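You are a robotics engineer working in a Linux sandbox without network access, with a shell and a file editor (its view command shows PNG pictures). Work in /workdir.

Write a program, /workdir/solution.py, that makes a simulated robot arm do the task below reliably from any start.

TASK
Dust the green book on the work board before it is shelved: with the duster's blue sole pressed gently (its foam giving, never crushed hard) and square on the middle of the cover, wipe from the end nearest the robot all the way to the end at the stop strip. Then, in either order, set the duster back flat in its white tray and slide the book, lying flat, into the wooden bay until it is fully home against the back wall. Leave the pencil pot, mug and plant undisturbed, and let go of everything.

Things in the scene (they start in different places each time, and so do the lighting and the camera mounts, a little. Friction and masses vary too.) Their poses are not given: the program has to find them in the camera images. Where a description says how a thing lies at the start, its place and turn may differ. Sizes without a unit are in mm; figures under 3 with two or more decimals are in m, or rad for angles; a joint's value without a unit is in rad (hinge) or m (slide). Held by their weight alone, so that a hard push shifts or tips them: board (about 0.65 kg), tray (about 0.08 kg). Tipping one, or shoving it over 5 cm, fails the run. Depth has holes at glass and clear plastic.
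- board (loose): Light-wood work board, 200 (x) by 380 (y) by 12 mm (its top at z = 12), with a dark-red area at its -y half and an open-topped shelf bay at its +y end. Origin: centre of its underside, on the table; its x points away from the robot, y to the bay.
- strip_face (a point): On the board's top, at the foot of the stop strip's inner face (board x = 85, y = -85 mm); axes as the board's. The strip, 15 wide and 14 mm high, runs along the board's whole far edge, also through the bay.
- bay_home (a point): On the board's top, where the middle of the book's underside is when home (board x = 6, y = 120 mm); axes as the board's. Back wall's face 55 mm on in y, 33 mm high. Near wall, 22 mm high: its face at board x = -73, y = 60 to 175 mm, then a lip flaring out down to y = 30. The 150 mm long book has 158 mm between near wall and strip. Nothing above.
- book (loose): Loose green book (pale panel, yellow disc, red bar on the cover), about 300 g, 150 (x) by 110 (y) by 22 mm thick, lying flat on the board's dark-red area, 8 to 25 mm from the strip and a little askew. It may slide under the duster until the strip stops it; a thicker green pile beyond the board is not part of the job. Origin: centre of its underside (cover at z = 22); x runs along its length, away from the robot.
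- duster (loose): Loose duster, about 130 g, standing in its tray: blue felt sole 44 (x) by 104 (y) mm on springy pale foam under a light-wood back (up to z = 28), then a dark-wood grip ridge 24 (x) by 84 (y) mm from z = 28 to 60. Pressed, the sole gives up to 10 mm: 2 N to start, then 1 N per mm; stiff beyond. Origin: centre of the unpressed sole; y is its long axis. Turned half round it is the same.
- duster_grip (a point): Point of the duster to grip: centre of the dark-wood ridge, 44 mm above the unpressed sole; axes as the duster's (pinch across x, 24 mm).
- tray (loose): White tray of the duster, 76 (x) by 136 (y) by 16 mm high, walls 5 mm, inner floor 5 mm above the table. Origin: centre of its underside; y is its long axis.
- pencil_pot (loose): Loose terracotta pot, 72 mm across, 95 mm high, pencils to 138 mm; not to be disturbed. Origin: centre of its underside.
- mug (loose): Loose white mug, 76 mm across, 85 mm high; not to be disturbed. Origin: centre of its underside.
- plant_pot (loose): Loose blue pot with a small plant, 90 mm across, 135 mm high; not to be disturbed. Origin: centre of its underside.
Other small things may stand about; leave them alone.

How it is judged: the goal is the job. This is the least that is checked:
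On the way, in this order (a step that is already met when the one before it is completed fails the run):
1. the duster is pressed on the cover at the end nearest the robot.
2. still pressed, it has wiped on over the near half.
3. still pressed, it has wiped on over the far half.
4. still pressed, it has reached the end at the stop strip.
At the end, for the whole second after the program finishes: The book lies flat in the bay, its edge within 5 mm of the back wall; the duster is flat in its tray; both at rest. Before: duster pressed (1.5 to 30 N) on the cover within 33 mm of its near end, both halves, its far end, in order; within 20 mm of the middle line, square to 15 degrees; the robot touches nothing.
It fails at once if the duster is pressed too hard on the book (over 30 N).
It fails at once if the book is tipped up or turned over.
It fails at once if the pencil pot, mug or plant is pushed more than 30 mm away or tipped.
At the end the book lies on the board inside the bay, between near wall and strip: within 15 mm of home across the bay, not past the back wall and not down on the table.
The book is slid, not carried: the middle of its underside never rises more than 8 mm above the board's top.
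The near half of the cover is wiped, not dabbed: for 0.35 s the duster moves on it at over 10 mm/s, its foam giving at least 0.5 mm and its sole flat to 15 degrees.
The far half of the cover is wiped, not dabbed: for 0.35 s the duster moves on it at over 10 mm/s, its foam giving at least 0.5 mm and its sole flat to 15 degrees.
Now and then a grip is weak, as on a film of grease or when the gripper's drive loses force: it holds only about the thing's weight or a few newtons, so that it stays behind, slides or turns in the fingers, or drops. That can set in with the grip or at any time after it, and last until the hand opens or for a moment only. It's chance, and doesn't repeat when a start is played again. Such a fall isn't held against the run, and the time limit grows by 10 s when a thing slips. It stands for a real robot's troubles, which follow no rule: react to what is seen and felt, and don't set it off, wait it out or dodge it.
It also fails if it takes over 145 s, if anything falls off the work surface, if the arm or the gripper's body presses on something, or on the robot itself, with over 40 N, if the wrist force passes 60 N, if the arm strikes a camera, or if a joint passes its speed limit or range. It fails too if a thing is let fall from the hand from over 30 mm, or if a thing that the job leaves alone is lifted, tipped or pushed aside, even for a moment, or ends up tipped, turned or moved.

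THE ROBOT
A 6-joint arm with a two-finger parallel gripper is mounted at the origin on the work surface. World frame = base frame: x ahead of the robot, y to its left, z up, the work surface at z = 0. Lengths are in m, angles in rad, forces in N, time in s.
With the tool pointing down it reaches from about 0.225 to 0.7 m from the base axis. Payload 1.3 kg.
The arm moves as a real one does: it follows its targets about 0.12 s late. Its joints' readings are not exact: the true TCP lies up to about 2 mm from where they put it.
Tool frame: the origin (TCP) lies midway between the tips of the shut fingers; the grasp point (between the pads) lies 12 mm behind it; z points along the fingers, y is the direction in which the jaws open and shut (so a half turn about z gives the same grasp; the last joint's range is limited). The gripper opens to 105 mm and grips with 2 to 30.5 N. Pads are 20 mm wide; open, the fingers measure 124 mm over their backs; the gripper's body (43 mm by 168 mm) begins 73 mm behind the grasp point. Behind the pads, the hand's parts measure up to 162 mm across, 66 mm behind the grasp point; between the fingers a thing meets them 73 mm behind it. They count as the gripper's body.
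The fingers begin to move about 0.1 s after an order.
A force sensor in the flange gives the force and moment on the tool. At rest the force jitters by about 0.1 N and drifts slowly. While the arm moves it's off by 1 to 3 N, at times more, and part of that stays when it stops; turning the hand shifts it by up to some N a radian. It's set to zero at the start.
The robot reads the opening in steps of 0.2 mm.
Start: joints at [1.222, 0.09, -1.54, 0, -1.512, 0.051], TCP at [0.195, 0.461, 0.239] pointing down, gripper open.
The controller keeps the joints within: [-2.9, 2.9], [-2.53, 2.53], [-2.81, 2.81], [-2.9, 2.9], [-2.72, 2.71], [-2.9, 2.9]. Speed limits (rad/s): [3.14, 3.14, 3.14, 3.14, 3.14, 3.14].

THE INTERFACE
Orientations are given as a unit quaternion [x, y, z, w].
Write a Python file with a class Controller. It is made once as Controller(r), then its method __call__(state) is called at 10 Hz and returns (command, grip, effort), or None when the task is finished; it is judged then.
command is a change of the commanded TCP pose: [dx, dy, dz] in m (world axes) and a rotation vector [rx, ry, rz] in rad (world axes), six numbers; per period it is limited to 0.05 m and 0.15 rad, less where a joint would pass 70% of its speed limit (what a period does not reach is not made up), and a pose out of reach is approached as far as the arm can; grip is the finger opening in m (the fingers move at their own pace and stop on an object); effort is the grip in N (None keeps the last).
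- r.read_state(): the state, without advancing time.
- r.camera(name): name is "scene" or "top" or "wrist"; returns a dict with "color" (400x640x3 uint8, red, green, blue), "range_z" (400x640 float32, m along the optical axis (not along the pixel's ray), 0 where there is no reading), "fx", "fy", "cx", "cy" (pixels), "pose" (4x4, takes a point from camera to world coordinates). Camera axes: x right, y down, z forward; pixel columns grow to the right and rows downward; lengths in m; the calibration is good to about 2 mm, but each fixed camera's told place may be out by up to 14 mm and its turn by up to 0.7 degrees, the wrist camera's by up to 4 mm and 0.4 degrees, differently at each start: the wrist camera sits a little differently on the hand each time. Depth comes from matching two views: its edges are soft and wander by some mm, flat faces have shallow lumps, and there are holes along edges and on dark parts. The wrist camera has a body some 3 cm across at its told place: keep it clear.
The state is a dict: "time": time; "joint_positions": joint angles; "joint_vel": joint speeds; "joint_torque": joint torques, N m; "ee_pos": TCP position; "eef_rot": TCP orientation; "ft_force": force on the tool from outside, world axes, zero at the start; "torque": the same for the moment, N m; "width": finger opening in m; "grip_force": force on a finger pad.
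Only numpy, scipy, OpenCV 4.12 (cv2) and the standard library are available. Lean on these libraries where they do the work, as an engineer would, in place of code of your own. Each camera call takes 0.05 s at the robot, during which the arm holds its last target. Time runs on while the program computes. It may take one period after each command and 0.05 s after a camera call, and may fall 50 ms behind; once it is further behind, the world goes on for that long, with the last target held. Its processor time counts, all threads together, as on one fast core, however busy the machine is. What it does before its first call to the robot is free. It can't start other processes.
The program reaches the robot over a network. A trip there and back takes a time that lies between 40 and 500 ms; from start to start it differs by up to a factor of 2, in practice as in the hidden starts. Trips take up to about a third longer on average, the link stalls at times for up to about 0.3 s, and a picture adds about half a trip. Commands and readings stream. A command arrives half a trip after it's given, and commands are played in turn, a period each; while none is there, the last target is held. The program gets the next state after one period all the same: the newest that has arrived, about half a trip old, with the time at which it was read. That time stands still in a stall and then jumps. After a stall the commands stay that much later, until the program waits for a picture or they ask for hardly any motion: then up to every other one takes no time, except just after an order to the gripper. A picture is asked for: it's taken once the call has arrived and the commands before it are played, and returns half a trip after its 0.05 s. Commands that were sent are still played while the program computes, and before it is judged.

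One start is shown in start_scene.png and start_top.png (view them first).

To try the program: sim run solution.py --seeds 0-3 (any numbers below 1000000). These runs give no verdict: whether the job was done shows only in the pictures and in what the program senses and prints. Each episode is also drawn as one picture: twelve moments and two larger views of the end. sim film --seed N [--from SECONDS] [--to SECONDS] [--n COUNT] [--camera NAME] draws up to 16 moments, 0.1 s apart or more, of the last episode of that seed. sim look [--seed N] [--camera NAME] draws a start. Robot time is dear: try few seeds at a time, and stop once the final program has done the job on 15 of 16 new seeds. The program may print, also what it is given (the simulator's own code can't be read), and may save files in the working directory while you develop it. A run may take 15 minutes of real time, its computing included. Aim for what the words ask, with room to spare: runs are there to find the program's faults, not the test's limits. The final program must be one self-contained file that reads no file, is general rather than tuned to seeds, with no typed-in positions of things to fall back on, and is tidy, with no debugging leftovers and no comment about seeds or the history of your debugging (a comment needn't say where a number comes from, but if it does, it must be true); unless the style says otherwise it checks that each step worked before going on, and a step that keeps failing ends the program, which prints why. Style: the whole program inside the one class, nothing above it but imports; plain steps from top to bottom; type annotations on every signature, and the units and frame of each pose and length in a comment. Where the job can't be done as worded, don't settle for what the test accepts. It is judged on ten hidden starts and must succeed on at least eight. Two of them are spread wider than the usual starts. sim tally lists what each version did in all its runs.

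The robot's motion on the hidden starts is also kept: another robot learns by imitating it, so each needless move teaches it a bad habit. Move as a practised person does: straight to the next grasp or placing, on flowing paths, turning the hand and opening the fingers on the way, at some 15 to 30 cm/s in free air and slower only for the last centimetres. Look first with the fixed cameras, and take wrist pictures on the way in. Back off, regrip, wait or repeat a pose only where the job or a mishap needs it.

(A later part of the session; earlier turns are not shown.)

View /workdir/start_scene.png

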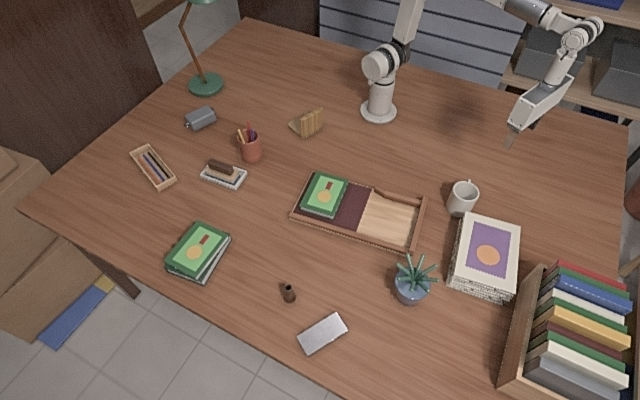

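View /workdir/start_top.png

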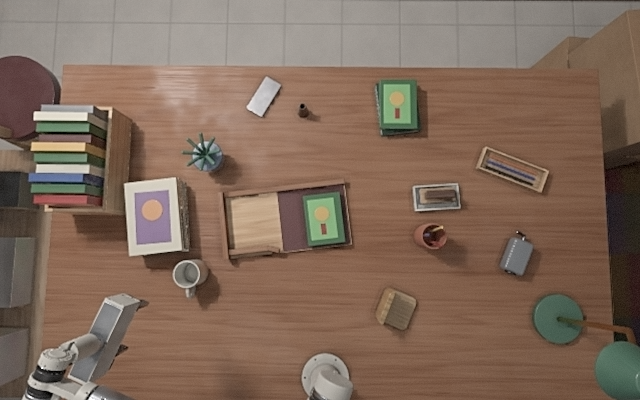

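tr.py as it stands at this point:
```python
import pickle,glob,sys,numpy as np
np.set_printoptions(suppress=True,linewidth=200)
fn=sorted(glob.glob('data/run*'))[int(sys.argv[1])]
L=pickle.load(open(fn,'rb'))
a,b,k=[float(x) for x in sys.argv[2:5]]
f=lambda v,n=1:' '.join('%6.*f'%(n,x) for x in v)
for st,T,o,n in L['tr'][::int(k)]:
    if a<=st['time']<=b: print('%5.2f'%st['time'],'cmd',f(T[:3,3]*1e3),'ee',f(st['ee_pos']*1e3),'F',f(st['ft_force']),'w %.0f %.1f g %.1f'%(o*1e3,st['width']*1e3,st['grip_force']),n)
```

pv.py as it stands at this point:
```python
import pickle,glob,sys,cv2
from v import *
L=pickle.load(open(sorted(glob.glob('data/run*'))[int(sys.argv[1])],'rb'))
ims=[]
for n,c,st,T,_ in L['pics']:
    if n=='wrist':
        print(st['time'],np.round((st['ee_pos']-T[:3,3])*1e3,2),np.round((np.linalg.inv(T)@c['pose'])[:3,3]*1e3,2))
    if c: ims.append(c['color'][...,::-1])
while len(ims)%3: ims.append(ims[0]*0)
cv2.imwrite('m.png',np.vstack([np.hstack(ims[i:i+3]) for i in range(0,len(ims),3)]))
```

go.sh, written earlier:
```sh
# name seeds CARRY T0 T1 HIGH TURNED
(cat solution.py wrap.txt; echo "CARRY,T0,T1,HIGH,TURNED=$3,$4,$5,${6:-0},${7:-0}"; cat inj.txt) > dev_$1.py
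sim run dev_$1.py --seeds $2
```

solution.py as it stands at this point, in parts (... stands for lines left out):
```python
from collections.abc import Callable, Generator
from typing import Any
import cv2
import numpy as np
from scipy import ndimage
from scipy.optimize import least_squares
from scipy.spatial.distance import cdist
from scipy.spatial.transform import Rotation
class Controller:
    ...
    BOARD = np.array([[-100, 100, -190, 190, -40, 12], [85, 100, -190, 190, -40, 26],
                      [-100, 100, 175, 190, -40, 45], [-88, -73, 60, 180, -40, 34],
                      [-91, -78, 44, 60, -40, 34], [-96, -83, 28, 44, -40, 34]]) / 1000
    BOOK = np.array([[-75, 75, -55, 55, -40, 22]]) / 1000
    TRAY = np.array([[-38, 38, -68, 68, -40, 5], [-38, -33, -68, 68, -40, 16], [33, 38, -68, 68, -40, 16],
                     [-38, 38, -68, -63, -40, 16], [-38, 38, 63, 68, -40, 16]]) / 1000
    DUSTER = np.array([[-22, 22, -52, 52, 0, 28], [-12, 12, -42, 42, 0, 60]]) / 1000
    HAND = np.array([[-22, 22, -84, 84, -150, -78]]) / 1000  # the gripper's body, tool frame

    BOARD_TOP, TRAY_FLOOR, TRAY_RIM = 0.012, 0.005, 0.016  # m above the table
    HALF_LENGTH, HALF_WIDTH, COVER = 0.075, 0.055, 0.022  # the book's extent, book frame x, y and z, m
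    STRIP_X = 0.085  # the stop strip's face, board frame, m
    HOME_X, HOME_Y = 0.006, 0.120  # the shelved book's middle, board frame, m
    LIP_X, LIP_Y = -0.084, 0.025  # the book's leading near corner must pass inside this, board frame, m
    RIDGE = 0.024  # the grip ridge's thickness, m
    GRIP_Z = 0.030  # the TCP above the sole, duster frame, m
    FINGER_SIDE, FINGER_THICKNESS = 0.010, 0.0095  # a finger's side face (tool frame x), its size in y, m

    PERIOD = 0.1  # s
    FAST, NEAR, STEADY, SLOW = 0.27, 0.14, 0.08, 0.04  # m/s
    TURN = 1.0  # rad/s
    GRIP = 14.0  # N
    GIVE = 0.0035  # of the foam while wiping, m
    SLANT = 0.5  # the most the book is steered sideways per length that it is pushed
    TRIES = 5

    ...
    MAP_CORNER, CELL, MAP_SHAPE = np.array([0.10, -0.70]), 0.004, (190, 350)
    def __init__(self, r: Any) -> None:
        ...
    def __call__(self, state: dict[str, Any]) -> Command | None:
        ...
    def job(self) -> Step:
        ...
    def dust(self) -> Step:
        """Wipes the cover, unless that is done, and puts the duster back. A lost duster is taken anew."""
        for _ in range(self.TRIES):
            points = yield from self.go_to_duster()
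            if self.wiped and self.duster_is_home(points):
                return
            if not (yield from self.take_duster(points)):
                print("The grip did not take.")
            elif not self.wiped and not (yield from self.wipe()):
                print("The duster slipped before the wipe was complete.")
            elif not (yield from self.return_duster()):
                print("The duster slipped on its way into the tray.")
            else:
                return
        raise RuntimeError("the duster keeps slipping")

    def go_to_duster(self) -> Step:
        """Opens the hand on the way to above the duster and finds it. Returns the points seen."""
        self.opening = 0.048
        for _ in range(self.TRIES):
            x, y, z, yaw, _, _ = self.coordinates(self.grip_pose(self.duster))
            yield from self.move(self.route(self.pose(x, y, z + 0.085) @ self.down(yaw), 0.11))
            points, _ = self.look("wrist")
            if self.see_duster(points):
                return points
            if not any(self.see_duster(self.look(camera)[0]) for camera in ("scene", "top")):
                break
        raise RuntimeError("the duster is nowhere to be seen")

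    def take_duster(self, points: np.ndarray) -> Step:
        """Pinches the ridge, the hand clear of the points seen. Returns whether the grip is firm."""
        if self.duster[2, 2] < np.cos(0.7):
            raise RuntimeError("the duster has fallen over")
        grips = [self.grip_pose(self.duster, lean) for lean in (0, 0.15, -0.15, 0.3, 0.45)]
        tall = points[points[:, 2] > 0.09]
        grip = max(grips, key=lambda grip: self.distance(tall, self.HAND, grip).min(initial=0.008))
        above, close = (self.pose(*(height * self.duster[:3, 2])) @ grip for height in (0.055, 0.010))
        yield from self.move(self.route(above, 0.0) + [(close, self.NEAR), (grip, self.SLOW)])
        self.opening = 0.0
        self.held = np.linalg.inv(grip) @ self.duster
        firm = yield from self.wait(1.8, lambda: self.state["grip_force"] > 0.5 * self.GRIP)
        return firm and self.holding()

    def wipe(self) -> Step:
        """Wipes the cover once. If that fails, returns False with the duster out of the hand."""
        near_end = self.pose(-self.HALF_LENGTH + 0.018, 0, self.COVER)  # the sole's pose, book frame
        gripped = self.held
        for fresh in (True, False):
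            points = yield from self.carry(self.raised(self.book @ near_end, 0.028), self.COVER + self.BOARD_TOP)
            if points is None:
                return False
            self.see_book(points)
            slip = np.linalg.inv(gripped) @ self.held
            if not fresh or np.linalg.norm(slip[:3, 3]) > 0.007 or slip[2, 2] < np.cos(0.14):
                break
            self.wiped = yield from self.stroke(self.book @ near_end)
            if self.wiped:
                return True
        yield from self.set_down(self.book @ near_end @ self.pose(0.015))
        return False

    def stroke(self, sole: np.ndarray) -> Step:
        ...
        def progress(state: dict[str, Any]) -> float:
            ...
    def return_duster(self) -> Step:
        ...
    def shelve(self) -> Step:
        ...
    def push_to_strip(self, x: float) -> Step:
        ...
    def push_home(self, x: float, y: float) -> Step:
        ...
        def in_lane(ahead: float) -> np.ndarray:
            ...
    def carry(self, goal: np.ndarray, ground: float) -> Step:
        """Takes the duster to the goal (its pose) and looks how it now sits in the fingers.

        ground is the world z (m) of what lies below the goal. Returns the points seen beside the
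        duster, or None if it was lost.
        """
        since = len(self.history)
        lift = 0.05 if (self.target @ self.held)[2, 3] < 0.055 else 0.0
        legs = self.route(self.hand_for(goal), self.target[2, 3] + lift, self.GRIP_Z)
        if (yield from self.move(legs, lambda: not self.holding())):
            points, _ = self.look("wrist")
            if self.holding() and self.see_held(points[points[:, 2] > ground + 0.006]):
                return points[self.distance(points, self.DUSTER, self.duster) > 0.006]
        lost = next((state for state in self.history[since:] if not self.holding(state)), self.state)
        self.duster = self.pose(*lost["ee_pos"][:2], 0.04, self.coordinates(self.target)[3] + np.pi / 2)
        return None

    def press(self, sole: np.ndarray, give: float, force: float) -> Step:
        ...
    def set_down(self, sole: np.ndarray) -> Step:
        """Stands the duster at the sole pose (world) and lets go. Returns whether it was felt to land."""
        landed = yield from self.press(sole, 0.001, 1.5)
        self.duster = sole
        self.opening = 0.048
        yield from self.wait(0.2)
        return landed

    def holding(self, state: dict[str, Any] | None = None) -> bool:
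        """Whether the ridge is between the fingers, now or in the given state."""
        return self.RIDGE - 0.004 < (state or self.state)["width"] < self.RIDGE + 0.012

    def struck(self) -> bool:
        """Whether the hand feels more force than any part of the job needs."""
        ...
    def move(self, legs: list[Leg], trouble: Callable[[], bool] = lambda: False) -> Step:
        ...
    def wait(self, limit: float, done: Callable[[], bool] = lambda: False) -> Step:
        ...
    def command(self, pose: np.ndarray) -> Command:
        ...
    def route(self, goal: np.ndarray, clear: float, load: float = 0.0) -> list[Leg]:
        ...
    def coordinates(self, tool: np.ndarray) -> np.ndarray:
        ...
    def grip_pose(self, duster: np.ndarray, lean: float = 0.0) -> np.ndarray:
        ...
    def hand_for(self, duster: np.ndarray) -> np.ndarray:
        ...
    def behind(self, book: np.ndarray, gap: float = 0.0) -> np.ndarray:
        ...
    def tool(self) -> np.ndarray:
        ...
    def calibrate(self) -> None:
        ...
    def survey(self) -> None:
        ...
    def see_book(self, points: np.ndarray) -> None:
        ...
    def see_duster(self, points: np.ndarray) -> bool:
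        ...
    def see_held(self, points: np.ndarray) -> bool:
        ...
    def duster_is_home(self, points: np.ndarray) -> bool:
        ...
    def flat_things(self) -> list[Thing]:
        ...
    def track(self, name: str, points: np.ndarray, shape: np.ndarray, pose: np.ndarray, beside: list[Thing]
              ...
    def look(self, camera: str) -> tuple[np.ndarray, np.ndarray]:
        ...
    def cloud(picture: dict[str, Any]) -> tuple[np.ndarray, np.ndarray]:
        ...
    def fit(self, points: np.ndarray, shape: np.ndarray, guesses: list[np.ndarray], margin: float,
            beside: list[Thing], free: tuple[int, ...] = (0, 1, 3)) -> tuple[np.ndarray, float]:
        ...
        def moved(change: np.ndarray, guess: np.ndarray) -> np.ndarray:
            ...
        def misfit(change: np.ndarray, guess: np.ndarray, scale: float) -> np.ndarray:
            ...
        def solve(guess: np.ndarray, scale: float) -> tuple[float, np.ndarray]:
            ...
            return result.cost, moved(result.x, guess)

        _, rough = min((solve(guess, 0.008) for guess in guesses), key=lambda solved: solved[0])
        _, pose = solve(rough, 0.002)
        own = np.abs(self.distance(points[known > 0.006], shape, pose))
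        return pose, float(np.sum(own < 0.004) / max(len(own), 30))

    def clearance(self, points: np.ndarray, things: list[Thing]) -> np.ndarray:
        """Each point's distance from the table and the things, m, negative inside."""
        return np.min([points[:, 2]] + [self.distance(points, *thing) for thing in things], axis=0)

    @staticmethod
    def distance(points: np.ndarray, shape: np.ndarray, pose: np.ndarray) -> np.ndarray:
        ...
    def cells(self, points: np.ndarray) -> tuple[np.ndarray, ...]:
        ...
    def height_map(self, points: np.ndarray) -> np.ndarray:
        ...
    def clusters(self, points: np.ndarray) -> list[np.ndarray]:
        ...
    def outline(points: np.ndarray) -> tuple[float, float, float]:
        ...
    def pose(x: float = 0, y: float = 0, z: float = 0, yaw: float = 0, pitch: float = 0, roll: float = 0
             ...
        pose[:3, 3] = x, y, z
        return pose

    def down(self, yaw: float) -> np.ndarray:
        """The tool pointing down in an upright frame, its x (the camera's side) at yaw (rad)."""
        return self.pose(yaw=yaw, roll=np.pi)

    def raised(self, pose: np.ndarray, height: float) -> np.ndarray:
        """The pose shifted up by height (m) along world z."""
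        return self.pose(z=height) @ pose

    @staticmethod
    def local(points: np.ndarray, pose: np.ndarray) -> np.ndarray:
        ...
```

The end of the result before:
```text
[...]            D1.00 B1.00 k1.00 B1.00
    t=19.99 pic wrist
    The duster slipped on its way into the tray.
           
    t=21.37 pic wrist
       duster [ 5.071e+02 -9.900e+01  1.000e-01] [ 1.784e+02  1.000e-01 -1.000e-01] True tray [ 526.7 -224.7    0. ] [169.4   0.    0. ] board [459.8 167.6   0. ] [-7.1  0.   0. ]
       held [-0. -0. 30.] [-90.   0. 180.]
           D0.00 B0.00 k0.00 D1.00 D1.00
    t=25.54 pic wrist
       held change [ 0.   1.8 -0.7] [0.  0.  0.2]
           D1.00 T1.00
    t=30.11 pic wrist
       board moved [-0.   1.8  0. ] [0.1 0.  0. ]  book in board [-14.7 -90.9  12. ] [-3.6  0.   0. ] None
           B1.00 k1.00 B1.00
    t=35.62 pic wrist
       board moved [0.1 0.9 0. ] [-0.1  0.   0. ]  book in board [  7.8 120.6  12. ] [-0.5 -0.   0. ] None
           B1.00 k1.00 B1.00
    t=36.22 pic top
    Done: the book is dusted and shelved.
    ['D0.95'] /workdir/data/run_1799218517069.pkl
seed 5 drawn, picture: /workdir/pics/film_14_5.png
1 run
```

```bash
cd /workdir; python3 tr.py -1 6 20 2 | cut -c1-110; sim film --seed 3 --from 7.8 --to 11 --n 12; python3 pv.py -2
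```

View /workdir/m.png

```text
 6.06 cmd  527.7 -223.8   35.0 ee  527.6 -224.4   58.4 F   -0.0   -0.9    0.2 w 0 48.1 g 0.0 dust/take_duster/
 6.31 cmd  527.7 -223.8   35.0 ee  527.5 -224.3   40.3 F   -0.9   -0.3   -0.5 w 0 48.1 g 0.0 dust/take_duster/
 6.49 cmd  527.7 -223.8   35.0 ee  527.5 -224.3   36.0 F   -0.2   -0.4   -0.1 w 0 48.1 g 0.0 dust/take_duster/
 6.71 cmd  527.7 -223.8   37.3 ee  527.8 -224.2   35.6 F   -1.3   -0.6    0.9 w 0 23.9 g 13.0 dust/wipe/carry/
 6.89 cmd  527.7 -223.8   55.5 ee  527.9 -224.0   35.6 F   -0.4   -0.7    0.5 w 0 23.9 g 14.0 dust/wipe/carry/
 7.10 cmd  523.9 -215.6   78.4 ee  528.0 -223.9   35.6 F   -0.2   -0.8    0.4 w 0 23.9 g 14.0 dust/wipe/carry/
 7.28 cmd  507.1 -179.6   86.0 ee  526.5 -223.2   35.6 F    0.3   -1.5    1.2 w 0 23.9 g 14.0 dust/wipe/carry/
 7.50 cmd  484.9 -131.7   87.0 ee  524.5 -222.1   54.2 F    1.4   -0.9   -1.2 w 0 23.9 g 14.0 dust/wipe/carry/
 7.70 cmd  462.6  -83.9   88.1 ee  524.4 -212.1   81.8 F    0.3   -2.1   -0.8 w 0 23.9 g 14.0 dust/wipe/carry/
 7.90 cmd  440.4  -36.1   89.1 ee  506.4 -173.9   88.7 F    1.7   -0.2   -1.1 w 0 23.9 g 14.0 dust/wipe/carry/
 8.09 cmd  418.1   11.8   90.2 ee  485.0 -127.9   89.7 F    0.7   -1.3   -0.7 w 0 23.9 g 14.0 dust/wipe/carry/
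 8.31 cmd  395.9   59.6   91.2 ee  460.9  -75.9   91.0 F    0.2    0.2   -1.0 w 0 23.9 g 14.0 dust/wipe/carry/
 8.49 cmd  381.0   91.5   91.9 ee  440.6  -31.9   92.0 F   -0.2   -0.1   -1.5 w 0 23.9 g 14.0 dust/wipe/carry/
 8.71 cmd  379.0   95.0   90.1 ee  417.1   20.2   93.2 F    2.1   -1.8   -1.2 w 0 23.9 g 14.0 dust/wipe/stroke
 9.83 cmd  378.4   93.0   80.1 ee  379.3   95.5   92.6 F   -0.2   -0.6   -0.5 w 0 23.9 g 14.0 dust/wipe/stroke
10.01 cmd  378.2   92.5   71.2 ee  379.3   95.5   92.6 F    0.0   -0.5   -0.7 w 0 23.9 g 14.0 dust/wipe/stroke
10.22 cmd  378.2   92.5   66.1 ee  378.6   95.1   87.3 F   -0.0   -0.5   -1.4 w 0 23.9 g 14.0 dust/wipe/stroke
10.43 cmd  378.2   92.5   65.4 ee  378.3   93.0   78.1 F   -0.5    0.2   -1.2 w 0 23.9 g 14.0 dust/wipe/stroke
10.60 cmd  378.2   92.5   65.4 ee  378.4   92.6   71.3 F   -0.6   -0.4   -1.0 w 0 23.9 g 14.0 dust/wipe/stroke
10.83 cmd  378.2   92.5   65.4 ee  378.6   92.7   66.8 F   -1.3   -0.4    1.5 w 0 23.9 g 14.0 dust/wipe/stroke
11.03 cmd  378.2   92.5   65.4 ee  378.6   92.7   66.2 F   -1.4   -0.3    2.0 w 0 23.9 g 14.0 dust/wipe/stroke
11.21 cmd  378.2   92.5   65.4 ee  378.6   92.7   66.1 F   -0.5   -0.5    1.6 w 0 23.9 g 14.0 dust/wipe/stroke
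11.43 cmd  378.2   92.5   65.4 ee  378.5   92.6   66.0 F   -0.6   -0.5    1.6 w 0 23.9 g 14.0 dust/wipe/stroke
11.64 cmd  378.2   92.5   65.1 ee  378.5   92.6   65.9 F    0.1   -0.1    1.7 w 0 23.9 g 14.0 dust/wipe/stroke
11.82 cmd  378.2   92.5   63.8 ee  378.5   92.5   65.9 F    0.3   -0.4    1.4 w 0 23.9 g 14.0 dust/wipe/stroke
12.03 cmd  378.2   92.5   63.4 ee  378.5   92.5   65.9 F    0.5   -0.1    1.4 w 0 23.9 g 14.0 dust/wipe/stroke
12.22 cmd  378.2   92.5   63.4 ee  378.3   92.4   65.3 F    0.9   -0.5    1.8 w 0 23.9 g 14.0 dust/wipe/stroke
12.43 cmd  378.2   92.5   63.4 ee  378.2   92.4   64.0 F    0.4   -0.8    1.4 w 0 23.9 g 14.0 dust/wipe/stroke
12.63 cmd  378.2   92.5   63.4 ee  378.2   92.4   63.7 F    0.4   -0.7    1.4 w 0 23.9 g 14.0 dust/wipe/stroke
12.81 cmd  378.2   92.5   63.4 ee  378.2   92.4   63.7 F    0.2   -0.7    1.6 w 0 23.9 g 14.0 dust/wipe/stroke
13.02 cmd  378.2   92.5   63.4 ee  378.2   92.4   63.7 F    0.4   -1.0    1.3 w 0 23.9 g 14.0 dust/wipe/stroke
13.22 cmd  378.2   92.5   63.1 ee  378.2   92.4   63.7 F    0.3   -1.2    1.3 w 0 23.9 g 14.0 dust/wipe/stroke
13.41 cmd  378.2   92.5   61.8 ee  378.2   92.4   63.7 F    0.5   -1.1    1.3 w 0 23.9 g 14.0 dust/wipe/stroke
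13.63 cmd  378.2   92.5   61.4 ee  378.2   92.4   63.7 F    0.1   -1.3    1.1 w 0 23.9 g 14.0 dust/wipe/stroke
13.81 cmd  378.2   92.5   61.4 ee  378.2   92.5   63.4 F    0.3   -0.9    1.2 w 0 23.9 g 14.0 dust/wipe/stroke
14.03 cmd  378.2   92.5   61.4 ee  378.2   92.5   62.0 F    0.1   -0.8    1.5 w 0 23.9 g 14.0 dust/wipe/stroke
14.24 cmd  378.2   92.5   61.4 ee  378.2   92.5   61.8 F    0.1   -0.8    1.7 w 0 23.9 g 14.0 dust/wipe/stroke
14.43 cmd  378.2   92.5   61.4 ee  378.2   92.4   61.8 F    0.1   -0.8    1.3 w 0 23.9 g 14.0 dust/wipe/stroke
14.61 cmd  378.2   92.5   61.4 ee  378.2   92.5   61.8 F    0.2   -0.7    1.4 w 0 23.9 g 14.0 dust/wipe/stroke
14.83 cmd  378.2   92.5   61.1 ee  378.2   92.5   61.7 F    0.0   -0.8    1.8 w 0 23.9 g 14.0 dust/wipe/stroke
15.02 cmd  378.2   92.5   59.8 ee  378.2   92.5   61.8 F    0.0   -0.8    1.8 w 0 23.9 g 14.0 dust/wipe/stroke
15.22 cmd  378.2   92.5   59.4 ee  378.2   92.5   61.8 F    0.1   -0.9    1.5 w 0 23.9 g 14.0 dust/wipe/stroke
15.43 cmd  378.2   92.5   59.4 ee  378.3   92.5   61.3 F    0.2   -0.8    1.7 w 0 23.9 g 14.2 dust/wipe/stroke
15.63 cmd  379.5   92.3   59.4 ee  378.3   92.5   60.3 F   -0.8   -0.8    2.5 w 0 23.9 g 14.7 dust/wipe/stroke
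15.82 cmd  390.0   90.3   59.4 ee  378.3   92.5   59.9 F   -0.8   -1.6    3.2 w 0 23.9 g 15.0 dust/wipe/stroke
15.97 cmd  405.6   87.3   59.4 ee  378.3   92.5   59.9 F   -0.8   -1.9    3.1 w 0 23.9 g 15.1 dust/wipe/stroke
16.23 cmd  421.3   84.4   59.4 ee  379.4   92.4   57.8 F   -3.3    0.2    4.5 w 0 23.9 g 16.2 dust/wipe/stroke
16.44 cmd  437.0   81.4   59.4 ee  394.0   89.9   58.9 F   -2.0   -0.3    3.6 w 0 23.9 g 16.2 dust/wipe/stroke
16.64 cmd  452.7   78.5   59.4 ee  410.6   86.4   59.3 F   -2.8    0.1    4.4 w 0 23.9 g 16.1 dust/wipe/stroke
16.84 cmd  468.4   75.5   59.4 ee  426.4   83.3   59.6 F   -2.4   -0.2    3.5 w 0 23.9 g 15.9 dust/wipe/stroke
17.02 cmd  484.0   72.6   59.4 ee  439.4   81.1   59.7 F   -2.5    0.2    4.8 w 0 23.9 g 15.8 dust/wipe/stroke
17.17 cmd  499.7   69.6   59.4 ee  450.4   79.0   59.7 F   -0.5   -0.6    3.2 w 0 23.9 g 15.8 dust/wipe/stroke
17.42 cmd  510.7   67.6   61.8 ee  469.9   75.3   59.8 F   -2.6   -0.2    3.8 w 0 23.9 g 15.8 dust/wipe/stroke
17.63 cmd  512.5   67.2   74.9 ee  486.9   72.1   59.8 F   -2.7   -0.6    3.1 w 0 23.9 g 15.8 dust/wipe/stroke
17.82 cmd  512.5   67.2   91.1 ee  501.4   69.3   59.9 F   -2.9   -0.4    2.3 w 0 23.9 g 15.7 dust/wipe/stroke
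18.02 cmd  512.7   62.8   93.4 ee  510.3   67.4   62.3 F    0.3   -0.6   -1.0 w 0 23.9 g 14.0 dust/return_dust
18.23 cmd  514.5   27.4   92.7 ee  510.6   66.9   73.8 F   -1.2   -0.7   -1.5 w 0 23.9 g 14.0 dust/return_dust
18.43 cmd  517.0  -25.7   91.7 ee  512.7   67.3   91.0 F    0.3   -0.6   -0.7 w 0 23.9 g 14.0 dust/return_dust
18.61 cmd  519.6  -78.8   90.7 ee  513.3   60.8   93.7 F   -0.2    0.4   -0.7 w 0 23.9 g 14.0 dust/return_dust
18.79 cmd  522.1 -131.9   89.7 ee  516.3   28.9   94.6 F    1.3    0.6   -1.2 w 0 23.9 g 14.0 dust/return_dust
19.03 cmd  524.7 -185.0   88.7 ee  518.3  -34.8   95.5 F   -0.5    0.9   -0.3 w 0 24.9 g 0.0 dust/return_duste
19.22 cmd  526.4 -220.4   88.0 ee  521.0  -83.7   95.5 F    0.9   -0.9    0.1 w 0 25.4 g 0.0 dust/return_duste
19.43 cmd  526.6 -224.8   89.8 ee  523.6 -141.3   94.5 F    0.2   -1.3    1.1 w 48 21.9 g 0.0 dust/go_to_duste
picture: /workdir/pics/part_0_3.png
0.4667 [0.01 0.03 0.05] [  83.08    4.89 -144.71]
5.4 [-0.31  0.24  1.64] [  89.86    1.93 -149.04]
9.9 [ 1.17 -0.2   1.56] [  77.51   10.42 -148.19]
11.2917 [-0.57  0.31 -0.61] [  83.26    4.34 -136.94]
```

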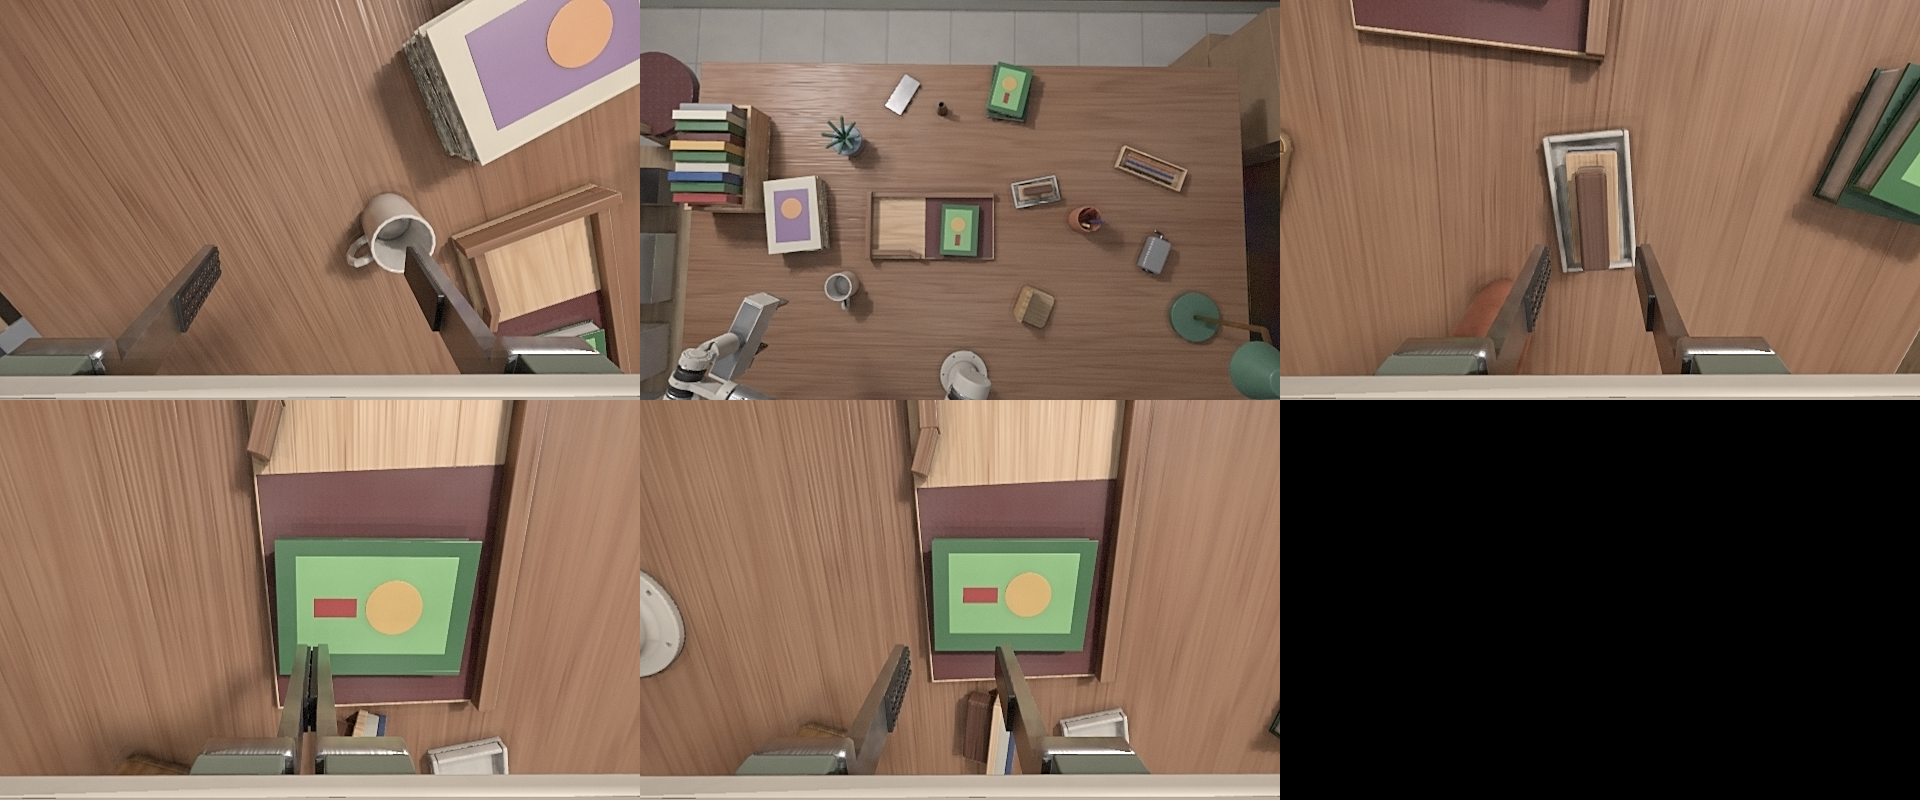

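```bash
cd /workdir; python3 - <<'E'
s=open('solution.py').read()
def rep(a,b):
    global s
    assert s.count(a)==1,a
    s=s.replace(a,b)
rep('''    HAND = np.array([[-22, 22, -84, 84, -150, -78]]) / 1000  # the gripper's body, tool frame
''','''    # In the tool frame: the gripper's body and the wrist camera; the fingers when spread wide.
    HAND = np.array([[-22, 22, -84, 84, -150, -78], [66, 100, -17, 22, -162, -128]]) / 1000
    SPREAD = np.array([[-10, 10, -59, -49, -78, 0], [-10, 10, 49, 59, -78, 0]]) / 1000
''')
rep("0.27, 0.14, 0.08","0.27, 0.16, 0.08")
rep("    TRIES = 5","    TRIES = 6")
rep('''            if not (yield from self.take_duster(points)):
''','''            if self.duster[2, 2] < np.cos(0.8):
                print("The duster has fallen over.")
                yield from self.stand_up(points)
            elif not (yield from self.take_duster(points)):
''')
rep('''        if self.duster[2, 2] < np.cos(0.7):
            raise RuntimeError("the duster has fallen over")
''','')
rep('''            x, y, z, yaw, _, _ = self.coordinates(self.grip_pose(self.duster))
            yield from self.move(self.route(self.pose(x, y, z + 0.085) @ self.down(yaw), 0.11))
            points, _ = self.look("wrist")
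            if self.see_duster(points):
                return points
            if not any(self.see_duster(self.look(camera)[0]) for camera in ("scene", "top")):
                break
''','''            above = self.raised(self.grip_pose(self.upright(self.duster)), 0.085)
            yield from self.move(self.route(above, 0.11))
            points, _ = self.look("wrist")
            if not self.see_duster(points):
                if not any(self.see_duster(self.look(camera)[0]) for camera in ("scene", "top")):
                    break
            elif np.linalg.norm(self.duster[:2, 3] - above[:2, 3]) < 0.07:
                return points
''')
rep('''            slip = np.linalg.inv(gripped) @ self.held
            if not fresh or np.linalg.norm(slip[:3, 3]) > 0.007 or slip[2, 2] < np.cos(0.14):
                break
''','''            slip = np.linalg.inv(gripped) @ self.held  # duster frame
            if not fresh or abs(slip[1, 3]) > 0.006 or slip[2, 3] < -0.003 or slip[2, 2] < np.cos(0.09):
                break
''')
rep('''        lost = next((state for state in self.history[since:] if not self.holding(state)), self.state)
        self.duster = self.pose(*lost["ee_pos"][:2], 0.04, self.coordinates(self.target)[3] + np.pi / 2)
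''','''        kept = [state for state in self.history[since - 1:] if self.holding(state)] or [self.state]
        x, y, _ = kept[-3:][0]["ee_pos"]  # the fingers shut a little after the duster has left them
        self.duster = self.pose(x, y, 0.04, self.coordinates(self.target)[3] + np.pi / 2)
''')
rep('''        for _ in range(self.TRIES):
            if (yield from self.wait(1.2, lambda: self.state["ft_force"][2] - free > force)):
                return self.holding()
            if not self.holding():
                break
            yield from self.move([(self.raised(self.target, -0.002), self.SLOW)])
        return False
''','''
        def settled() -> bool:
            down = self.state["ee_pos"][2] < self.target[2, 3] + 0.008
            return (down and self.state["ft_force"][2] - free > force) or not self.holding()

        if not (yield from self.wait(1.2, settled)):  # the duster is sliding up between the fingers
            depth = (np.linalg.inv(self.held)[2, 3] - self.GRIP_Z) + 0.010
            yield from self.move([(self.raised(self.target, -depth), 0.005)], settled)
        return (yield from self.wait(1.2, settled)) and self.holding()
''')
rep('''    def holding(self''','''    def stand_up(self, points: np.ndarray) -> Step:
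        """Pinches a fallen duster's ridge by its ends and rolls it over until it settles on its sole."""
        lying = self.duster if self.duster[2, 0] > 0 else self.duster @ self.pose(yaw=np.pi)  # its x is up
        tilt = np.arccos(lying[2, 2])
        if tilt > 2.2 or abs(lying[2, 1]) > 0.4:
            raise RuntimeError("the duster lies in a way that the hand cannot right")
        edges = lying @ np.array([[-0.022, 0, 0, 1], [-0.022, 0, 0.028, 1], [-0.012, 0, 0.060, 1]]).T
        self.duster = self.upright(lying @ self.pose(z=0.03))
        self.duster[2, 3] = edges[2].min()
        let_go = self.duster @ self.pose(z=0.010, pitch=-0.35)  # on the sole's edge, past its balance

        others = points[self.distance(points, self.DUSTER, lying) > 0.005]
        shape, bearing = np.vstack([self.HAND, self.SPREAD]), np.arctan2(lying[1, 3], lying[0, 3])

        def room(pinch: np.ndarray) -> float:
            return min(self.distance(others, shape, at @ pinch).min(initial=0.003) for at in (lying, let_go))

        pinches = [self.pose(x, 0, 0.044, pitch=tilt - lean) @ self.down(yaw)  # TCP poses, duster frame
                   for lean in (0.7, 0.55) for x in (-0.003, 0.002, 0.006) for yaw in (0, np.pi)]
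        pinch = max((pinch for pinch in pinches if abs(self.coordinates(lying @ pinch)[3] - bearing) < 2.0),
                    key=room)
        if room(pinch) < 0:
            raise RuntimeError("there is no room for the hand around the fallen duster")
        grip, end = lying @ pinch, let_go @ pinch
        self.opening = 0.098
        yield from self.move([(self.raised(grip, 0.09), self.FAST), (self.raised(grip, 0.025), self.NEAR),
                              (grip, self.SLOW)], self.struck)
        self.opening = 0.0
        yield from self.wait(1.8, lambda: self.state["grip_force"] > 0.5 * self.GRIP)
        if self.state["width"] > 0.075:
            yield from self.move([(self.raised(grip, 0.05), self.NEAR), (self.raised(end, 0.02), self.NEAR),
                                  (end, self.SLOW)], self.struck)
        self.opening = 0.105
        yield from self.wait(1.8, lambda: self.state["width"] > 0.1)
        yield from self.move([(self.raised(self.target, 0.07), self.NEAR)])

    def holding(self''')
rep('''    def raised(self''','''    def upright(self, duster: np.ndarray) -> np.ndarray:
        """The duster's pose with its place and the heading of its long axis kept, and its tilt dropped."""
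        return self.pose(*duster[:3, 3], np.arctan2(-duster[0, 1], duster[1, 1]))

    def raised(self''')
open('solution.py','w').write(s)
E
sh go.sh b 3 1 9 13| grep -v "^ *[DBkT][01]\.\|pic "; sh go.sh d 7 0 0 0 0.012 0.15 | grep -v "^ *[DBkT][01]\.\|pic "
```

```text
seed 3: ran (35.28 s, 1.95 s of it while the program computed)
  peaks (forces smoothed over 0.04 s; joint_speed as a share of its limit): {'wrist_N': 6.79, 'joint_speed': 0.39}
  printed:
       mount err [ 1.4 -0.2]
           
       board moved [-0.8 -1.1  0. ] [0.3 0.  0. ]  book in board [-12.4 -87.   12. ] [-2.2  0.   0. ] None
       duster [ 548.1 -211.4    5. ] [9.1 0.  0. ] True tray [ 549.  -213.8    0. ] [11.9  0.   0. ] board [441.9 104.5   0. ] [0.6 0.  0. ]
       held [ 0.  0. 30.] [ 90.   0. 180.]
    The duster slipped before the wipe was complete.
           
       duster [ 476.  -121.8   14.6] [  2.  -22.6   8.2] True tray [ 549.  -213.8    0. ] [11.9  0.   0. ] board [439.1 100.5   0. ] [0.4 0.  0. ]
       held [-0.  0. 30.] [ 90.  -0. 180.]
       held change [-0.  -0.3 -0.5] [-0.   0.  -0.5]
       board moved [-0.6  1.3  0. ] [0.3 0.  0. ]  book in board [-14.3 -83.9  12. ] [-2.8  0.   0. ] None
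       stroke True Fz [1, 1, 0, 0, 3, 4, 5, 5, 5, 5, 5, 5, 7, 7, 7, 7, 7, 7, 6, 7, 8, 7, 7, 8, 6, 6, 6, 6, 7] Fx -2.8
       held change [ 0.   0.1 -0. ] [0.  0.  0.1]
       board moved [-0.3 -0.   0. ] [0.1 0.  0. ]  book in board [-15.2 -85.4  12. ] [-2.6  0.   0. ] None
       board moved [1.1 2.9 0. ] [-0.2  0.   0. ]  book in board [  7.1 118.4  12. ] [-0.5  0.   0. ] None
    Done: the book is dusted and shelved.
    ['D0.95'] /workdir/data/run_1799218728266.pkl
seed 3 drawn, picture: /workdir/pics/film_15_3.png
1 run
seed 7: ran (37.45 s, 1.46 s of it while the program computed)
  peaks (forces smoothed over 0.04 s; joint_speed as a share of its limit): {'wrist_N': 5.91, 'joint_speed': 0.32}
  printed:
       mount err [ 0.9 -1.5]
           
       board moved [-0.1 -0.7  0. ] [0.4 0.  0. ]  book in board [-11.  -40.1  12. ] [1.7 0.  0. ] None
       duster [ 391.5 -353.1    5. ] [-1.8  0.   0. ] True tray [ 384.4 -354.6    0. ] [0.4 0.  0. ] board [539. 173.   0.] [-8.1  0.   0. ]
       held [ 0.  0. 30.] [ 90.   0. 180.]
       held change [  0.   -2.4 -12.6] [ 0.   0.  -8.7]
       board moved [11.1  1.   0. ] [-0.  0.  0.]  book in board [-11.2 -39.1  12. ] [2.7 0.  0. ] None
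    The duster slipped before the wipe was complete.
       duster [491.  140.1  34. ] [-5.7  0.   0. ] True tray [ 384.4 -354.6    0. ] [0.4 0.  0. ] board [550.1 172.4   0. ] [-8.1  0.   0. ]
       held [ 4.7 -0.  31.1] [  90.     0.  -171.4]
       held change [-0.   0.5 -0.6] [ 0.   0.  -0.2]
       board moved [ 0.  -0.3  0. ] [-0.  0.  0.]  book in board [-12.2 -39.6  12. ] [2.7 0.  0. ] None
       stroke True Fz [0, 0, -1, 2, 3, 4, 4, 4, 4, 4, 5, 6, 7, 7, 7, 7, 6, 7, 6, 6, 7, 7, 7, 6, 6, 6, 6, 7, 5] Fx -2.5
       held change [ 0.   0.1 -0.1] [-0.   0.   0.2]
       board moved [-0.8  2.6  0. ] [0.1 0.  0. ]  book in board [-12.  -40.7  12. ] [2.1 0.  0. ] None
       board moved [1.7 0.9 0. ] [-0.2  0.   0. ]  book in board [  4.4 120.1  12. ] [ 0.5 -0.  -0. ] None
    Done: the book is dusted and shelved.
    ['D0.94'] /workdir/data/run_1799218796937.pkl
seed 7 drawn, picture: /workdir/pics/film_16_7.png
1 run
```

```bash
cd /workdir; cat > chk.py <<'E'
import pickle,glob,sys,numpy as np
exec(open('solution.py').read())
for fn in sorted(glob.glob('data/run*')):
    L=pickle.load(open(fn,'rb')); P=L['pics']
    if P[0][0]!='wrist': continue
    class F:
        k=0
        def read_state(s): return P[s.k][2]
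        def camera(s,n): return P[s.k][1]
    f=F(); c=Controller(f); c.calibrate()
    for k in range(2,len(P)-1):
        if P[k][0]=='wrist' and abs(P[k][2]['width']-.048)<.002:
            f.k=k; pts,_=c.look('wrist'); g=c.grip_pose(c.upright(P[k+1][4]['duster'])); g[2,3]=c.viewpoint[2,3]-.085
            t=pts[pts[:,2]>.09]; d=c.distance(t,c.HAND,g); i=np.argsort(d)
            print(fn,k,np.round(d[i[[0,1,3,10,20,40]]]*1e3,1) if len(d)>40 else len(d), np.round(c.local(t[i[:1]],c.viewpoint)*1e3))
E
python3 chk.py
```

```text
data/run_1799217845772.pkl 2 [68.6 69.8 69.9 70.2 70.7 71.2] [[-75. 143.  28.]]
data/run_1799217847318.pkl 2 [138.6 138.7 138.9 139.1 139.5 139.9] [[-115. -184.   28.]]
data/run_1799217849258.pkl 2 0 []
data/run_1799217851951.pkl 2 [30.  30.1 30.3 30.7 30.9 31.2] [[-56. 102.   3.]]
data/run_1799218283018.pkl 2 [17.5 17.6 17.8 18.1 18.2 18.4] [[ -2. 108. -14.]]
data/run_1799218283636.pkl 2 [6.6 6.6 7.  7.3 7.6 8. ] [[  8.  97. -12.]]
data/run_1799218285150.pkl 2 [17.9 17.9 18.1 18.4 18.7 19.2] [[ 42. -96.  -6.]]
data/run_1799218424543.pkl 2 [11.2 11.2 11.4 11.8 12.  12.5] [[13. 95. -7.]]
data/run_1799218424543.pkl 3 [14.8 15.  15.7 16.3 17.  18.6] [[-34.  95.  19.]]
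data/run_1799218459266.pkl 2 0 []
data/run_1799218459266.pkl 4 0 []
data/run_1799218517069.pkl 2 0 []
data/run_1799218517069.pkl 5 [180.2 180.2 180.3 181.  181.3 181.9] [[ -87. -144.   56.]]
data/run_1799218728266.pkl 2 25 [[ -84. -107.   32.]]
data/run_1799218728266.pkl 4 [147.6 147.7 148.1 148.6 149.4 150.3] [[ -78. -212.   64.]]
data/run_1799218796937.pkl 2 [101.6 102.4 102.5 103.1 103.5 103.9] [[ 22. 192.  28.]]
data/run_1799218796937.pkl 4 [-1.6 38.7 38.8 39.1 39.3 39.5] [[-17.  26. -35.]]
```

```bash
cd /workdir; python3 - <<'E'
s=open('solution.py').read()
def rep(a,b):
    global s
    assert s.count(a)==1,a
    s=s.replace(a,b)
rep("self.distance(tall, self.HAND, grip).min(initial=0.008))","self.room(tall, self.HAND, grip, 0.010))")
rep("min(self.distance(others, shape, at @ pinch).min(initial=0.003) for at","min(self.room(others, shape, at @ pinch, 0.003) for at")
rep("def room(pinch:","def room_for(pinch:")
rep("key=room)","key=room_for)")
rep("if room(pinch) < 0","if room_for(pinch) < 0")
rep("others = points[self.distance(points, self.DUSTER, lying) > 0.005]","others = points[self.distance(points, self.DUSTER, lying) > 0.005][::4]")
rep('''    def clearance(self''','''    def room(self, points: np.ndarray, shape: np.ndarray, pose: np.ndarray, enough: float) -> float:
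        """How far shape at pose stays from the points, a few stray ones aside; at most enough, m."""
        return float(np.sort(self.distance(points, shape, pose))[8:].min(initial=enough))

    def clearance(self''')
open('solution.py','w').write(s)
E
cat > inj2.txt <<'E'
_Log = Controller
class Controller(_Log):
    nc=0
    def carry(s,*a):
        s.nc+=1
        if s.nc>1: return (yield from super().carry(*a))
        p=s.pose(*(0.5*(s.tray[:2,3]+s.book[:2,3])+OFF),0.02,YAW,PITCH)
        h=s.hand_for(p)
        yield from s.move([(s.raised(s.target,.06),.16),(s.raised(h,.05),.2),(h,.1)])
        s.opening=.09; yield from s.wait(1.0)
        yield from s.move([(h@s.pose(z=-.07),.16)])
        s.duster=s.upright(p); return None
E
cat > go2.sh <<'E'
(cat solution.py wrap.txt; echo "OFF,YAW,PITCH=$3,$4,$5"; cat inj2.txt) > dev_$1.py
sim run dev_$1.py --seeds $2 | grep -v "^ *[DBkT][01]\.\|pic "
E
sh go2.sh e 7 "(0,-0.04)" 0 0.75; sh go2.sh f 1 "(-0.03,-0.04)" 0.3 -0.75
```

```text
seed 7: ran (41.43 s, 1.35 s of it while the program computed)
  peaks (forces smoothed over 0.04 s; joint_speed as a share of its limit): {'wrist_N': 6.42, 'joint_speed': 0.4}
  printed:
       mount err [ 0.9 -1.6]
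           
       board moved [0.  0.1 0. ] [0.2 0.  0. ]  book in board [-12.4 -42.2  12. ] [2.2 0.  0. ] None
       duster [ 391.4 -353.1    5. ] [178.1   0.    0. ] True tray [ 384.3 -355.5    0. ] [179.9   0.    0. ] board [539.  173.8   0. ] [-8.1  0.   0. ]
    The duster slipped before the wipe was complete.
       duster [ 450.6 -151.    -0. ] [ 0.4 -0.2 -0. ] True tray [ 384.3 -355.5    0. ] [179.9   0.    0. ] board [548.5 175.3   0. ] [-8.2  0.   0. ]
       held change [ 0.   0.4 -0.6] [ 0.   0.  -0.1]
       board moved [ 2.1 -1.4  0. ] [-0.  0.  0.]  book in board [-13.6 -40.2  12. ] [2.6 0.  0. ] None
       stroke True Fz [2, 0, 1, 1, 1, 4, 4, 4, 5, 5, 5, 6, 8, 9, 8, 8, 8, 7, 8, 9, 8, 8, 8, 8, 8, 8, 8, 7, 7, 5] Fx -2.7
       held change [-0.   0.1 -4.2] [0.  0.  0.1]
       board moved [-0.6  0.9  0. ] [0.1 0.  0. ]  book in board [-14.2 -41.   12. ] [2.8 0.  0. ] None
       TO STRIP
       board moved [ 0.2 -0.2  0. ] [0. 0. 0.]  book in board [  2.5 -41.4  12. ] [3.3 0.  0. ] None
       board moved [1.4 0.9 0. ] [-0.2  0.   0. ]  book in board [  4.3 119.2  12. ] [-0.1  0.  -0. ] None
    Done: the book is dusted and shelved.
    ['D0.93'] /workdir/data/run_1799218906104.pkl
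seed 7 drawn, picture: /workdir/pics/film_17_7.png
1 run
seed 1: ran (36.59 s, 1.05 s of it while the program computed)
  peaks (forces smoothed over 0.04 s; joint_speed as a share of its limit): {'wrist_N': 7.34, 'joint_speed': 0.42}
  printed:
       mount err [-0.7 -3. ]
           
       board moved [-0.6  0.2  0. ] [-0.  0.  0.]  book in board [-10.3 -80.5  12. ] [-0.4  0.   0. ] None
       duster [ 389.4 -313.6    5. ] [176.3   0.    0. ] True tray [ 386.5 -306.4    0. ] [175.7   0.    0. ] board [574.6 183.    0. ] [10.4  0.   0. ]
    The duster slipped before the wipe was complete.
    RESYNC [ 23.6  14.2 -28.3] [ 1.5 -1.4  2.8]
       duster [ 445.5 -120.4    0. ] [15.6 -0.3  0. ] True tray [ 386.5 -306.4    0. ] [175.7   0.    0. ] board [581.3 179.5   0. ] [10.2  0.   0. ]
       held change [-0.   0.6 -0.1] [-0.   0.  -0.2]
       board moved [ 0.7 -2.4  0. ] [0.1 0.  0. ]  book in board [ -8.3 -81.1  12. ] [-0.7  0.   0. ] None
       stroke True Fz [1, 0, 0, 4, 4, 5, 5, 5, 6, 6, 7, 8, 8, 7, 8, 7, 8, 7, 7, 6, 8, 7, 8, 7, 7, 7, 6] Fx -4.2
       held change [-0.   0.1  0.1] [0.  0.  0.1]
       board moved [-0.2  0.9  0. ] [-0.1  0.   0. ]  book in board [ -8.6 -83.2  12. ] [-0.8  0.   0. ] None
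       board moved [1.2 0.6 0. ] [0.1 0.  0. ]  book in board [  4.3 119.6  12. ] [-0.6 -0.  -0. ] None
    Done: the book is dusted and shelved.
    ['D0.96'] /workdir/data/run_1799218952121.pkl
seed 1 drawn, picture: /workdir/pics/film_18_1.png
1 run
```

```bash
cd /workdir; cat > inj2.txt <<'E'
_Log = Controller
class Controller(_Log):
    nc=0
    def carry(s,*a):
        s.nc+=1
        if s.nc>1: return (yield from super().carry(*a))
        p=s.pose(*(0.5*(s.tray[:2,3]+s.book[:2,3])+OFF),0.0,YAW)
        h=s.hand_for(p)
        yield from s.move([(s.raised(s.target,.06),.16),(s.raised(h,.05),.2),(h,.1)])
        s.opening=.105; yield from s.wait(.6)
        yield from s.move([(s.raised(h,.02),.16)])
        yield from s.move([(s.pose(PITCH*.1,0,.02)@h,.3),(s.pose(PITCH*.1,0,.08)@h,.2)])
        s.duster=s.upright(p); return None
    def stand_up(s,*a):
        print('   STAND UP at',s.state['time']); return super().stand_up(*a)
E
sh go2.sh e 7 "(0,-0.04)" 0 1; sh go2.sh f 1 "(0,-0.04)" 0.2 -1
```

```text
seed 7: ran (37.1 s, 1.18 s of it while the program computed)
  peaks (forces smoothed over 0.04 s; joint_speed as a share of its limit): {'wrist_N': 6.49, 'joint_speed': 0.32}
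  printed:
       mount err [ 0.9 -1.6]
           
       board moved [0.  0.1 0. ] [0.2 0.  0. ]  book in board [-12.4 -42.2  12. ] [2.2 0.  0. ] None
       duster [ 391.6 -353.     5. ] [178.2   0.    0. ] True tray [ 384.3 -355.5    0. ] [179.9   0.    0. ] board [539.  173.8   0. ] [-8.1  0.   0. ]
    The duster slipped before the wipe was complete.
       duster [ 501.3 -150.8   -0. ] [ 0.4  0.1 -0.1] True tray [ 384.3 -355.5    0. ] [179.9   0.    0. ] board [548.8 175.2   0. ] [-8.3  0.   0. ]
       held change [ 0.   0.3 -0.6] [ 0.   0.  -0.1]
       board moved [ 1.8 -1.   0. ] [0.1 0.  0. ]  book in board [-14.4 -41.   12. ] [2.3 0.  0. ] None
       stroke True Fz [0, 1, 0, 0, 0, 3, 4, 4, 4, 4, 5, 5, 7, 8, 8, 7, 7, 7, 7, 7, 8, 8, 8, 7, 7, 7, 7, 7, 6, 6] Fx -3.3
       held change [ 0.  0. -0.] [0.  0.  0.1]
       board moved [-0.6 -0.4  0. ] [0. 0. 0.]  book in board [-14.2 -42.   12. ] [2.3 0.  0. ] None
       board moved [1.5 1.4 0. ] [-0.1  0.   0. ]  book in board [  5.1 119.9  12. ] [-0.6  0.   0. ] None
    Done: the book is dusted and shelved.
    ['D0.94'] /workdir/data/run_1799219000666.pkl
seed 7 drawn, picture: /workdir/pics/film_19_7.png
1 run
seed 1: ran (37.08 s, 1.58 s of it while the program computed)
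  peaks (forces smoothed over 0.04 s; joint_speed as a share of its limit): {'wrist_N': 6.5, 'joint_speed': 0.32}
  printed:
       mount err [-0.7 -3. ]
           
       board moved [-0.6  0.2  0. ] [-0.  0.  0.]  book in board [-10.3 -80.5  12. ] [-0.4  0.   0. ] None
       duster [ 389.4 -313.5    5. ] [176.6   0.    0. ] True tray [ 386.5 -306.4    0. ] [175.7   0.    0. ] board [574.6 183.    0. ] [10.4  0.   0. ]
    The duster slipped before the wipe was complete.
       duster [ 438.  -145.3   -0. ] [21.2 -0.1  0. ] True tray [ 386.5 -306.4    0. ] [175.7   0.    0. ] board [580.7 178.7   0. ] [10.4  0.   0. ]
       held change [ 0.   1.1 -0.6] [ 0.   0.  -0.2]
       board moved [ 1.5 -2.3  0. ] [-0.  0.  0.]  book in board [ -9.4 -80.4  12. ] [-0.6  0.   0. ] None
       stroke True Fz [0, 0, -1, 3, 4, 4, 5, 5, 5, 6, 6, 7, 6, 7, 6, 7, 7, 7, 7, 7, 6, 7, 7, 6, 7, 7, 6, 5] Fx -3.2
       held change [0. 0. 0.] [0.  0.  0.1]
       board moved [-0.3  1.5  0. ] [-0.  0.  0.]  book in board [ -8.8 -82.4  12. ] [-1.2  0.   0. ] None
       board moved [1.2 0.4 0. ] [-0.1  0.   0. ]  book in board [  5.3 120.3  12. ] [-0.1 -0.  -0. ] None
    Done: the book is dusted and shelved.
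    ['D0.94'] /workdir/data/run_1799219046759.pkl
seed 1 drawn, picture: /workdir/pics/film_20_1.png
1 run
```

```bash
cd /workdir; python3 - <<'E'
s=open('inj2.txt').read()
a=s.index("        yield from s.move([(s.raised(h,.02)"); b=s.index("        s.duster=s.upright")
s=s[:a]+'''        pin=s.pose(0,0,.044,pitch=.7*PITCH)@s.down(0); g=p@pin; e=p@s.pose(z=.028,pitch=-1.4*PITCH)@pin
        yield from s.move([(s.raised(h,.06),.16),(s.raised(g,.05),.16),(g,.08)])
        s.opening=0; yield from s.wait(.6)
        yield from s.move([(s.raised(g,.03),.16),(s.raised(e,.03),.16),(e,.08)])
        s.opening=.105; yield from s.wait(.6)
        yield from s.move([(s.raised(e,.07),.16)])
'''+s[b:]
s=s.replace("if s.nc>1: return (yield from super().carry(*a))","if s.nc>1:\n            yield from super().carry(*a); raise RuntimeError('test over')")
open('inj2.txt','w').write(s)
E
sh go2.sh e 7 "(0,-0.04)" 0 1; sh go2.sh f 1 "(0.02,-0.05)" 0.2 -1
```

```text
seed 7: ran (43.42 s, 1.31 s of it while the program computed)
  peaks (forces smoothed over 0.04 s; joint_speed as a share of its limit): {'wrist_N': 21.02, 'joint_speed': 0.44}
  printed:
       mount err [ 0.9 -1.6]
           
       board moved [ 0.9 -0.9  0. ] [-0.4  0.   0. ]  book in board [-11.1 -40.6  12. ] [1.8 0.  0. ] None
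       duster [ 391.4 -352.9    5. ] [-1.5  0.   0. ] True tray [ 382.7 -354.7    0. ] [1.1 0.  0. ] board [538.4 173.4   0. ] [-8.2  0.   0. ]
    The duster slipped before the wipe was complete.
       duster [ 433.8 -146.6   13.8] [  0.2 -32.1  -0.3] True tray [ 382.7 -354.7    0. ] [1.1 0.  0. ] board [548.7 175.3   0. ] [-8.2  0.   0. ]
    The grip did not take.
       duster [ 406.3 -143.5   -1.1] [179.5 -39.8  -0.7] True tray [ 382.7 -354.7    0. ] [1.1 0.  0. ] board [548.4 175.4   0. ] [-8.2  0.   0. ]
    The grip did not take.
       duster [ 394.5 -144.3   -1.2] [179.8 -39.7  -0.9] True tray [ 382.7 -354.7    0. ] [1.1 0.  0. ] board [548.7 175.6   0. ] [-8.2  0.   0. ]
    The grip did not take.
       duster [ 383.9 -144.5   -1.3] [180.  -39.   -0.6] True tray [ 382.7 -354.7    0. ] [1.1 0.  0. ] board [548.7 175.7   0. ] [-8.3  0.   0. ]
    The grip did not take.
       duster [ 373.4 -145.6   -1.4] [ 0.9 38.6  0.7] True tray [ 382.7 -354.7    0. ] [1.1 0.  0. ] board [548.7 175.8   0. ] [-8.2  0.   0. ]
    The grip did not take.
    Stopped: the duster keeps slipping.
    ['D0.60', 'B1.00', 'k0.00', 'D0.84'] /workdir/data/run_1799219108151.pkl
seed 7 drawn, picture: /workdir/pics/film_21_7.png
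1 run
seed 1: ran (24.78 s, 0.53 s of it while the program computed)
  peaks (forces smoothed over 0.04 s; joint_speed as a share of its limit): {'wrist_N': 12.85, 'joint_speed': 0.52}
  printed:
       mount err [-0.7 -3. ]
           
       board moved [-0.6  0.2  0. ] [-0.  0.  0.]  book in board [-10.3 -80.5  12. ] [-0.4  0.   0. ] None
       duster [ 389.4 -313.5    5. ] [176.6   0.    0. ] True tray [ 386.5 -306.4    0. ] [175.7   0.    0. ] board [574.6 183.    0. ] [10.4  0.   0. ]
    The duster slipped before the wipe was complete.
       duster [ 5.519e+02 -1.383e+02 -3.000e-01] [ 10.3 -41.6   0.9] True tray [ 386.5 -306.4    0. ] [175.7   0.    0. ] board [581.3 178.6   0. ] [10.3  0.   0. ]
    Stopped: test over.
    ['D0.54', 'B1.00', 'k0.00', 'D0.83'] /workdir/data/run_1799219129888.pkl
seed 1 drawn, picture: /workdir/pics/film_22_1.png
1 run
```

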